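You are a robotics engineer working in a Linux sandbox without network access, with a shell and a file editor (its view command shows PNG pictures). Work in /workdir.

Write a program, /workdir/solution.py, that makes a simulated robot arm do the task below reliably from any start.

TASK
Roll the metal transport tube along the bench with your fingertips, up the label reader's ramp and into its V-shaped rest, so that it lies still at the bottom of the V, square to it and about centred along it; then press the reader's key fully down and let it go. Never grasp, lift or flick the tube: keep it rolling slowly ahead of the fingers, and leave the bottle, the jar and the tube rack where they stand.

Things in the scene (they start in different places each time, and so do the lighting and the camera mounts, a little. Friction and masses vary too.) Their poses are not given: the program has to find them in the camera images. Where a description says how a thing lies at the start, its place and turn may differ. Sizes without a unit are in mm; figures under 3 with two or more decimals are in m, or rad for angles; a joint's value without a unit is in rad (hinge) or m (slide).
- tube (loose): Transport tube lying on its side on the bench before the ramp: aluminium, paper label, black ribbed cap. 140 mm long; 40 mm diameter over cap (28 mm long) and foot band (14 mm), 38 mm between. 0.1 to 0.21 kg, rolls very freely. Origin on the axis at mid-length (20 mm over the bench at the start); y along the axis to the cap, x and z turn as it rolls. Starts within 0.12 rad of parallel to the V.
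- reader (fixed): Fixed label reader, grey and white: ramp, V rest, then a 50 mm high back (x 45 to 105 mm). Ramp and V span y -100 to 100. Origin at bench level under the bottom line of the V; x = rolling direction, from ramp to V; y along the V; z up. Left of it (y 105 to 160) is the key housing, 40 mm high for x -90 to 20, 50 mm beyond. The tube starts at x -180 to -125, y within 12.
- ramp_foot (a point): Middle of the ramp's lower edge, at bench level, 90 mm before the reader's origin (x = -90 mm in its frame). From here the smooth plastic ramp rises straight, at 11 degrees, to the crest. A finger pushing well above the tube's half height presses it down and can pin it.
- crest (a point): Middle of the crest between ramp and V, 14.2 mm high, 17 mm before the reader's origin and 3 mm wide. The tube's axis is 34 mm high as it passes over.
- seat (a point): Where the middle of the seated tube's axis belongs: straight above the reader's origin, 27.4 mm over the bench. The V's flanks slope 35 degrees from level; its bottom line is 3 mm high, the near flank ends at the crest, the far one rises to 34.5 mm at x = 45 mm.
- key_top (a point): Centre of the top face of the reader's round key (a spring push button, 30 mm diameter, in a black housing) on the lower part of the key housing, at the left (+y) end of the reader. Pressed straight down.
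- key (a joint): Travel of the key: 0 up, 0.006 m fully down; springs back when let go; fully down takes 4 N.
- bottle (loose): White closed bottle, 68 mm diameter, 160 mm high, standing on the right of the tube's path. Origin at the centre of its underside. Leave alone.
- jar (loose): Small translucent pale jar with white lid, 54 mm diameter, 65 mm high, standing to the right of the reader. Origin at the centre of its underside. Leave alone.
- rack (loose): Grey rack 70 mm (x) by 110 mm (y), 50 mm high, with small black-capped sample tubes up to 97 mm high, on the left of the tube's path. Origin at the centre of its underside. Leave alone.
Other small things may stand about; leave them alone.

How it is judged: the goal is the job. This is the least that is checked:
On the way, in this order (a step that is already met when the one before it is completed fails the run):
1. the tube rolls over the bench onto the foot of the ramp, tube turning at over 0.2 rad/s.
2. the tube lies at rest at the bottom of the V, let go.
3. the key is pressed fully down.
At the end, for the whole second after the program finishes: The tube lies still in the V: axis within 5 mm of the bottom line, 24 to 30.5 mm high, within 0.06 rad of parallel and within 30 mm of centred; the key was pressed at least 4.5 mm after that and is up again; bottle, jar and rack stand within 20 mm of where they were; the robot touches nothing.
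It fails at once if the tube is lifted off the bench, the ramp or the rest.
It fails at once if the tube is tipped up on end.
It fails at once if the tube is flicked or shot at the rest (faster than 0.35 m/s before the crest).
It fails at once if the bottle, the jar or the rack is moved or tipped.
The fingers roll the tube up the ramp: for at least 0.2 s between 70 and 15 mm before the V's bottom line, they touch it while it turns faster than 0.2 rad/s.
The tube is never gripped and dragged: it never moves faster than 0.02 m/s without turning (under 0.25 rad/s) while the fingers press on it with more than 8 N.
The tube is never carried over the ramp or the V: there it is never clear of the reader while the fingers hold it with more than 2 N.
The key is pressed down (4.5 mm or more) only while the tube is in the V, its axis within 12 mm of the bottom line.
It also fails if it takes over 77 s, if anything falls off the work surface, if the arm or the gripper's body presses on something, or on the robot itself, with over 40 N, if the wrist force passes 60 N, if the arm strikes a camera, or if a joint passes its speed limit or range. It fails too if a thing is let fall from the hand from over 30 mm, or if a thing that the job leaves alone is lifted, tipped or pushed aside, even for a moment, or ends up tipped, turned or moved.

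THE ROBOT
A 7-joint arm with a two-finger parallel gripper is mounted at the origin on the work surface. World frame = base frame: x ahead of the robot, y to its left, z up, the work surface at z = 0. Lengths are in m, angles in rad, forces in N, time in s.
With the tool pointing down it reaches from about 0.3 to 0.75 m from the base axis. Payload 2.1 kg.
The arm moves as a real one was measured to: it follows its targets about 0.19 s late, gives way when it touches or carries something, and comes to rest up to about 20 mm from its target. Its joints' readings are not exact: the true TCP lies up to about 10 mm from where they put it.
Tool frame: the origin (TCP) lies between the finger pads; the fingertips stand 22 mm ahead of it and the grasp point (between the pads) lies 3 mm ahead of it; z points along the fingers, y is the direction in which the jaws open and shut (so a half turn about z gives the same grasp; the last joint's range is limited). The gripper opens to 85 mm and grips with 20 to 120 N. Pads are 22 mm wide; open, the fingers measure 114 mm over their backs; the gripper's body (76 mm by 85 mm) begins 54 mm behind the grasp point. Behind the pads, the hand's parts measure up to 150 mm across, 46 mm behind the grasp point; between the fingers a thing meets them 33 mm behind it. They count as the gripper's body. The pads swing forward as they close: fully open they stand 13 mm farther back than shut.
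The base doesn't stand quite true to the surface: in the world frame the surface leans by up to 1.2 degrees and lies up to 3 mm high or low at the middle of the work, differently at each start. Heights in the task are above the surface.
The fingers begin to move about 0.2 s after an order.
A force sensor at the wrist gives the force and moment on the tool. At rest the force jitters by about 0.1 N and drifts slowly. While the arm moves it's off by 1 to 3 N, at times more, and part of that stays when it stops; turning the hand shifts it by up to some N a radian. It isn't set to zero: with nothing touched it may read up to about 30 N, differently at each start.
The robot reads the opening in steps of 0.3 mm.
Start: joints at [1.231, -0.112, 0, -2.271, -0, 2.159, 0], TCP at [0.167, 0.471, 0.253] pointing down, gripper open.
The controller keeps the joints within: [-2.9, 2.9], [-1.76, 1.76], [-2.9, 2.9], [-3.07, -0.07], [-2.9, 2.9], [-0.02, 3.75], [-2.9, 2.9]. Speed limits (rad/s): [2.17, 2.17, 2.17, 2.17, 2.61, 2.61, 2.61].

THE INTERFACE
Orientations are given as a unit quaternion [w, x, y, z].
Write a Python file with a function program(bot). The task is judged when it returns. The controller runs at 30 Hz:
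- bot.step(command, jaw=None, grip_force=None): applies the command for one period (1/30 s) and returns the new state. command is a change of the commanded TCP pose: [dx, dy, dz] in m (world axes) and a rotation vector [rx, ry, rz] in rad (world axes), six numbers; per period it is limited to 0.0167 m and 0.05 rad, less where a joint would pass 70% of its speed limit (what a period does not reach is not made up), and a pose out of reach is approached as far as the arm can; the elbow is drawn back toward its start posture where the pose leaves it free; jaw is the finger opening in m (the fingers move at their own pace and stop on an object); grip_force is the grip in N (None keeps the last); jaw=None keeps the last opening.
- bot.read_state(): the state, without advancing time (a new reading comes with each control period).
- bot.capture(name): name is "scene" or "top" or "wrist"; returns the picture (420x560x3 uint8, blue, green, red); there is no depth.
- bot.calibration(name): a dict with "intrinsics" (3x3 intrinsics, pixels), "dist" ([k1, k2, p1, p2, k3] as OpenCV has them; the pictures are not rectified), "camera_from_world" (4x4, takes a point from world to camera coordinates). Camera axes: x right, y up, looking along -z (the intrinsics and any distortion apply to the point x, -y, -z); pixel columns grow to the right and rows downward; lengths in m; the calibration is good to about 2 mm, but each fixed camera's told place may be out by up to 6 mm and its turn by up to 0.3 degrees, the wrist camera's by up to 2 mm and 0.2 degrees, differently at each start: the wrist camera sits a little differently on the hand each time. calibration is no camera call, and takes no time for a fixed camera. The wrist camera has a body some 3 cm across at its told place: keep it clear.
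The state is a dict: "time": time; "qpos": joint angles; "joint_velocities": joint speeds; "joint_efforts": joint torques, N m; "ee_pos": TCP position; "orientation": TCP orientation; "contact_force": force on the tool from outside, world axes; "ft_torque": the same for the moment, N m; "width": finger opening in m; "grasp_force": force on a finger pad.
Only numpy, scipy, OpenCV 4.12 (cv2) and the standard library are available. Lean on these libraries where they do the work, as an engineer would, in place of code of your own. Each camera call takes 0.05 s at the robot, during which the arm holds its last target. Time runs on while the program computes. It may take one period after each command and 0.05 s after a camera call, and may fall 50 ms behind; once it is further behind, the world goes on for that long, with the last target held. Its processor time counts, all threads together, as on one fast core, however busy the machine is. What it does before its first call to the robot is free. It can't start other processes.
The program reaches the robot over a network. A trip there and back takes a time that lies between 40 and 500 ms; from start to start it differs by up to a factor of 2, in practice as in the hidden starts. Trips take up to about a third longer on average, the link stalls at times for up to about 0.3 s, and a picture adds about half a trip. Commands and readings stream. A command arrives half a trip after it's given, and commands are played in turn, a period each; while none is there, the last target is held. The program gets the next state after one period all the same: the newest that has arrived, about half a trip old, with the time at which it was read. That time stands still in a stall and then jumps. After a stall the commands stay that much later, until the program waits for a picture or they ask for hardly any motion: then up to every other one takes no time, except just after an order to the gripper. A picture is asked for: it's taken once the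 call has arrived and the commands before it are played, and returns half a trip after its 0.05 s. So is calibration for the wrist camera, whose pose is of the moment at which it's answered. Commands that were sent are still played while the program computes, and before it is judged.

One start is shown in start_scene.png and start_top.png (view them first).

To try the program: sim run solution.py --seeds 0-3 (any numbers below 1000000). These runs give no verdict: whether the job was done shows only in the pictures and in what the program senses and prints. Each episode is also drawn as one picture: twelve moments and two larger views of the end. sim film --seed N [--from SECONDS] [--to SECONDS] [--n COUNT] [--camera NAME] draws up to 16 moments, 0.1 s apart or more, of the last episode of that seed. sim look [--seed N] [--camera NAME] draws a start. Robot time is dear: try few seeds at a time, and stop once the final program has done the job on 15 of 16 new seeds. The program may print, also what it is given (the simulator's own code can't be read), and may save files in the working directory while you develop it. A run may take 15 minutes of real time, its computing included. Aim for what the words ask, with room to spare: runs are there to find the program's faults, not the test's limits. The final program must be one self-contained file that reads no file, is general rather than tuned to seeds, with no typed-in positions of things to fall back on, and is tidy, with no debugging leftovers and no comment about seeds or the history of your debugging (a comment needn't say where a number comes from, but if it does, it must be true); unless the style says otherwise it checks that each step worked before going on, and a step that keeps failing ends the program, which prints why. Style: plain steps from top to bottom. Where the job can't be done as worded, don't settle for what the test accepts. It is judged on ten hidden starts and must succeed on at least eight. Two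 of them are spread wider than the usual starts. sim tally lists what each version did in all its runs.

View /workdir/start_scene.png

View /workdir/start_top.png

```bash
cd /workdir; ls -la; sim --help; sim run --help; sim look --help; sim film --help; nproc; python -V
```

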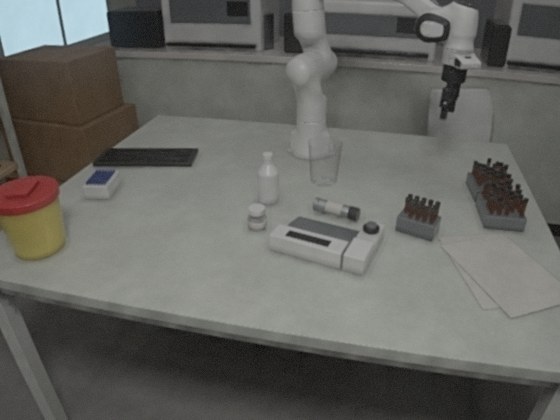

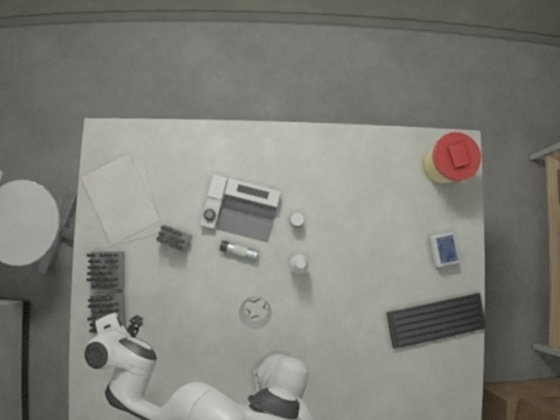

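```text
total 552
drwxr-xr-x  3 agent agent   4096 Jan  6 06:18 .
drwxr-xr-x 23 root  root    4096 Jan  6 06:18 ..
drwxr-xr-x  2 agent agent   4096 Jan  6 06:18 pics
-rw-r--r--  1 agent agent 288801 Jan  1  1970 start_scene.png
-rw-r--r--  1 agent agent 261188 Jan  1  1970 start_top.png
usage: sim [-h] {run,look,film,tally} ...

positional arguments:
  {run,look,film,tally}

options:
  -h, --help            show this help message and exit
usage: sim run [-h] [--seeds SEEDS] [--film] program

positional arguments:
  program

options:
  -h, --help     show this help message and exit
  --seeds SEEDS
  --film
usage: sim look [-h] [--seed SEED] [--camera CAMERA]

options:
  -h, --help       show this help message and exit
  --seed SEED
  --camera CAMERA
usage: sim film [-h] [--seed SEED] [--from START] [--to STOP] [--n N]
                [--camera CAMERA]

options:
  -h, --help       show this help message and exit
  --seed SEED
  --from START
  --to STOP
  --n N
  --camera CAMERA
4
Python 3.13.15
```

```bash
cd /workdir; for s in 0 1 2 3 4 5 6 7; do sim look --seed $s --camera top; done; sim look --seed 0 --camera wrist; sim look --seed 0; ls pics; python -c "import cv2,scipy,numpy;print(cv2.__version__,scipy.__version__,numpy.__version__)"; pip list 2>/dev/null
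```

```text
picture: /workdir/pics/look_1.png
picture: /workdir/pics/look_2.png
picture: /workdir/pics/look_3.png
picture: /workdir/pics/look_4.png
picture: /workdir/pics/look_5.png
picture: /workdir/pics/look_6.png
picture: /workdir/pics/look_7.png
picture: /workdir/pics/look_8.png
picture: /workdir/pics/look_9.png
picture: /workdir/pics/look_10.png
look_1.png
look_10.png
look_2.png
look_3.png
look_4.png
look_5.png
look_6.png
look_7.png
look_8.png
look_9.png
4.12.0 1.16.1 2.3.5
```

```bash
cd /workdir; python -c "
import cv2,numpy as np
ims=[cv2.imread(f'pics/look_{i}.png') for i in range(1,11)]
print([i.shape for i in ims])
c=[cv2.resize(i[120:400,110:390],None,fx=1.7,fy=1.7,interpolation=cv2.INTER_CUBIC) for i in ims[:8]]
cv2.imwrite('m.png',np.vstack([np.hstack(c[:4]),np.hstack(c[4:])]))
"
```

View /workdir/m.png

View /workdir/pics/look_9.png

```text
[(420, 560, 3), (420, 560, 3), (420, 560, 3), (420, 560, 3), (420, 560, 3), (420, 560, 3), (420, 560, 3), (420, 560, 3), (420, 560, 3), (420, 560, 3)]
```

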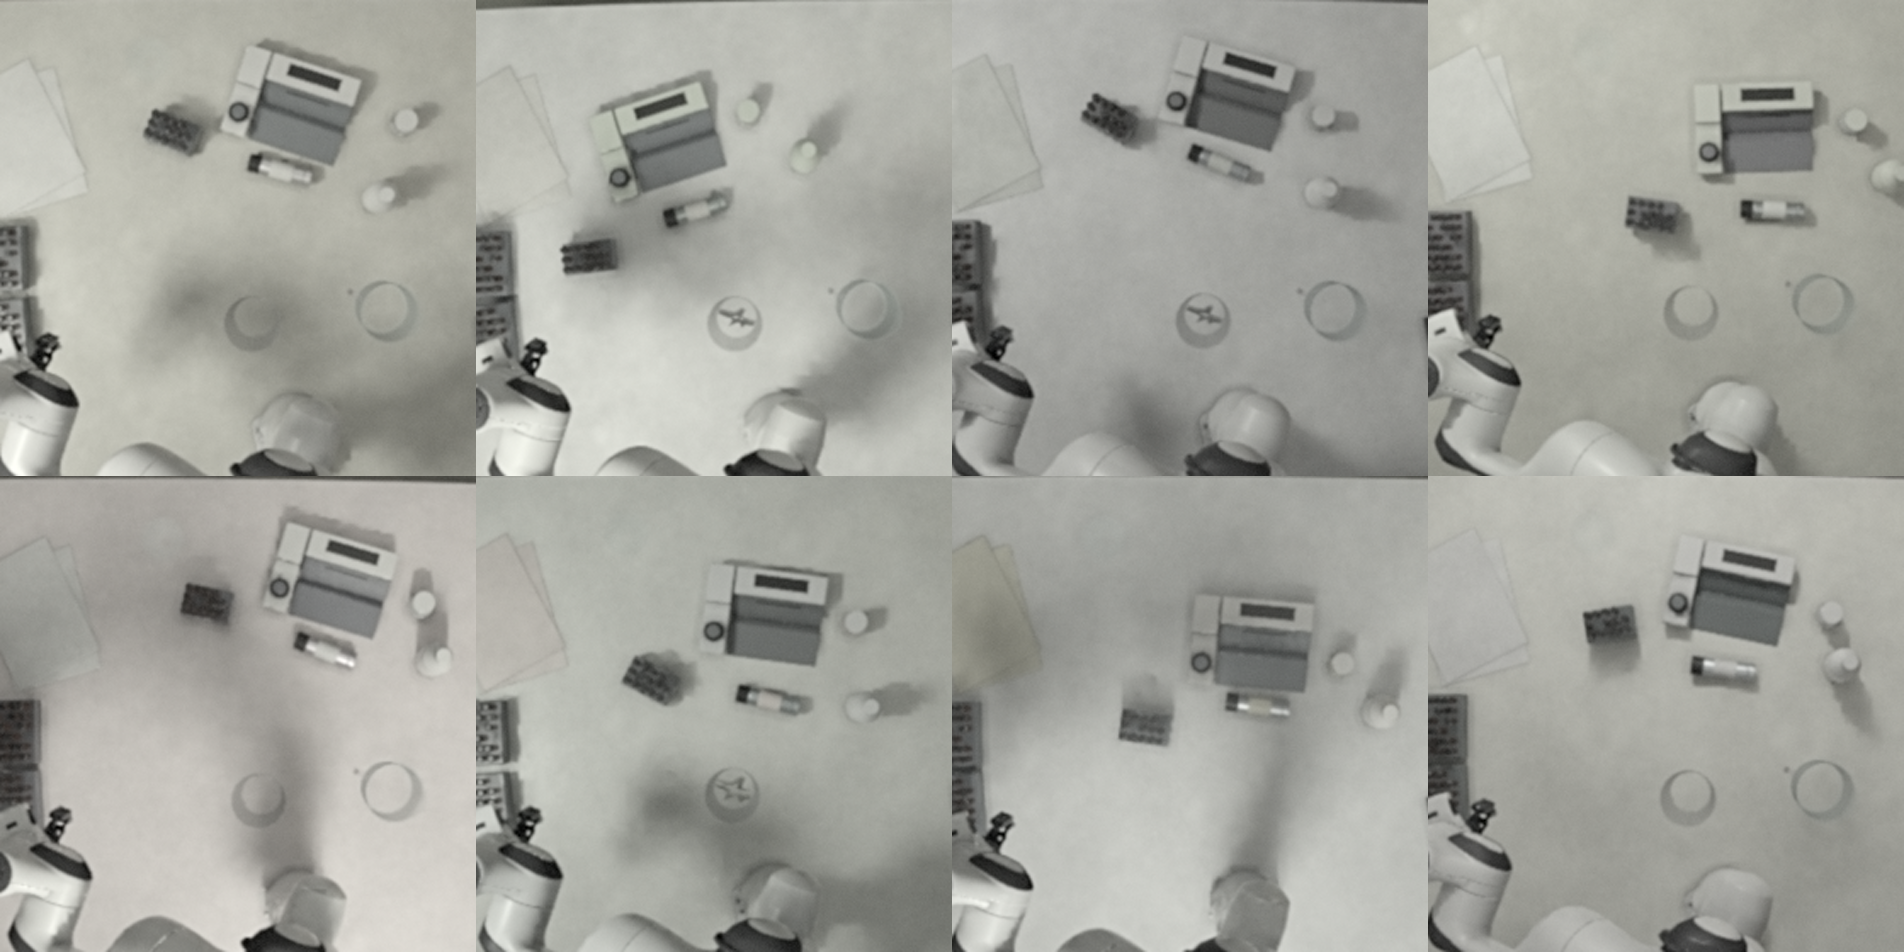

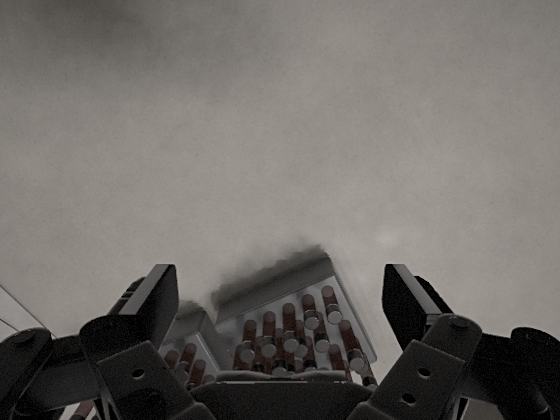

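```bash
cd /workdir; mkdir -p d; cat > probe.py <<'E'
import numpy as np, cv2, pickle, time
from scipy.spatial.transform import Rotation as R
np.set_printoptions(precision=4,suppress=True,linewidth=150)
def rot(s): return R.from_quat(s['orientation'],scalar_first=True)
def program(bot):
    s=bot.read_state(); print(s)
    out={}
    for n in ['top','scene','wrist']:
        out[n]=(bot.capture(n),bot.calibration(n),bot.read_state()); print(n,out[n][1],out[n][2]['time'])
    print(rot(s).as_matrix())
    M=np.linalg.inv(out['wrist'][1]['camera_from_world']); print('cam in tool',rot(s).inv().apply(M[:3,3]-s['ee_pos']), rot(s).inv().as_matrix()@M[:3,:3])
    pickle.dump(out,open('d/p0.pkl','wb'))
E
sim run probe.py --seeds 0; ls d pics
```

```text
seed 0: ran (1.92 s)
  peaks (forces smoothed over 0.04 s; joint_speed as a share of its limit): {'wrist_N': 0.06, 'joint_speed': 0.0}
  printed:
    {'time': 0.0, 'qpos': array([ 1.231 , -0.1055,  0.    , -2.2705, -0.    ,  2.1592,  0.    ]), 'joint_velocities': array([-0.0014, -0.0003, -0.0013,  0.0001,  0.0007,  0.0021,  0.0002]), 'joint_efforts': array([ -0.1698, -27.3974,  -0.2142,  22.8573,   0.5668,   2.58  ,   0.0423]), 'ee_pos': array([0.1665, 0.4711, 0.2504]), 'orientation': array([ 0.0017,  0.8165,  0.5774, -0.0024]), 'contact_force': array([  7.643 ,  14.9909, -25.129 ]), 'ft_torque': array([ 0.3755, -0.4727, -0.1696]), 'grasp_force': 0.0, 'width': 0.08553999999999999}
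    top {'intrinsics': array([[450.1676,   0.    , 276.065 ],
           [  0.    , 450.1676, 213.0723],
           [  0.    ,   0.    ,   1.    ]]), 'dist': array([-0.1499,  0.    ,  0.    ,  0.    ,  0.    ]), 'camera_from_world': array([[-0.0073, -0.9999, -0.0102,  0.0303],
           [ 0.9949, -0.0083,  0.1007, -0.5819],
           [-0.1008, -0.0094,  0.9949, -1.6373],
           [ 0.    ,  0.    ,  0.    ,  1.    ]])} 0.1417
    scene {'intrinsics': array([[455.7928,   0.    , 286.3898],
           [  0.    , 455.7928, 213.1023],
           [  0.    ,   0.    ,   1.    ]]), 'dist': array([-0.1166,  0.    ,  0.    ,  0.    ,  0.    ]), 'camera_from_world': array([[-0.2252,  0.9741,  0.0184,  0.0856],
           [-0.5101, -0.134 ,  0.8496,  0.2392],
           [ 0.8301,  0.1819,  0.5271, -1.7924],
           [ 0.    ,  0.    ,  0.    ,  1.    ]])} 0.3167
    wrist {'intrinsics': array([[346.7853,   0.    , 279.9062],
           [  0.    , 346.7853, 202.5684],
           [  0.    ,   0.    ,   1.    ]]), 'dist': array([-0.0121,  0.    ,  0.    ,  0.    ,  0.    ]), 'camera_from_world': array([[-0.9428,  0.3332,  0.0004, -0.0019],
           [-0.3202, -0.9057, -0.2776,  0.5144],
           [-0.0922, -0.2619,  0.9607, -0.2369],
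           [ 0.    ,  0.    ,  0.    ,  1.    ]])} 0.575
    [[ 0.3333  0.9428 -0.0019]
     [ 0.9428 -0.3333 -0.0055]
     [-0.0058  0.     -1.    ]]
    cam in tool [-0.072  -0.0017 -0.1196] [[-0.0001 -0.9591 -0.2832]
     [-1.     -0.      0.0004]
     [-0.0004  0.2832 -0.9591]]
1 run
d:
p0.pkl

pics:
look_1.png
look_10.png
look_2.png
look_3.png
look_4.png
look_5.png
look_6.png
look_7.png
look_8.png
look_9.png
```

```bash
cd /workdir; for s in 0 1 3; do sim look --seed $s --camera scene; done; cat > geo.py <<'E'
import numpy as np, cv2, pickle
def back(cal,uv,z):
    p=cv2.undistortPoints(np.array(uv,float).reshape(-1,1,2),cal['intrinsics'],cal['dist']).reshape(-1,2)
    M=np.linalg.inv(cal['camera_from_world']); d=np.c_[p[:,0],-p[:,1],-np.ones(len(p))]@M[:3,:3].T
    return M[:3,3]+d*((z-M[2,3])/d[:,2])[:,None]
E
python -c "
from geo import *
o=pickle.load(open('d/p0.pkl','rb'))
f=lambda x,y:(x/1.7+110,y/1.7+120)
c=o['top'][1]
print(back(c,[f(238,111),f(314,77)],.05),back(c,[f(250,137),f(333,165),f(282,170),f(256,316),f(385,310)],0))
ims=[cv2.resize(cv2.imread(f'pics/look_{i}.png')[90:300,190:470],None,fx=2.4,fy=2.4,interpolation=cv2.INTER_CUBIC) for i in (11,12,13)]
cv2.imwrite('m.png',np.hstack(ims))
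"
```

View /workdir/m.png

```text
picture: /workdir/pics/look_11.png
picture: /workdir/pics/look_12.png
picture: /workdir/pics/look_13.png
[[ 0.6837904   0.12083545  0.05      ]
 [ 0.75728286 -0.04480815  0.05      ]] [[ 0.63319758  0.09752408  0.        ]
 [ 0.56911115 -0.08617012  0.        ]
 [ 0.55894369  0.02686604  0.        ]
 [ 0.23889856  0.08606095  0.        ]
 [ 0.24933038 -0.19634828  0.        ]]
```

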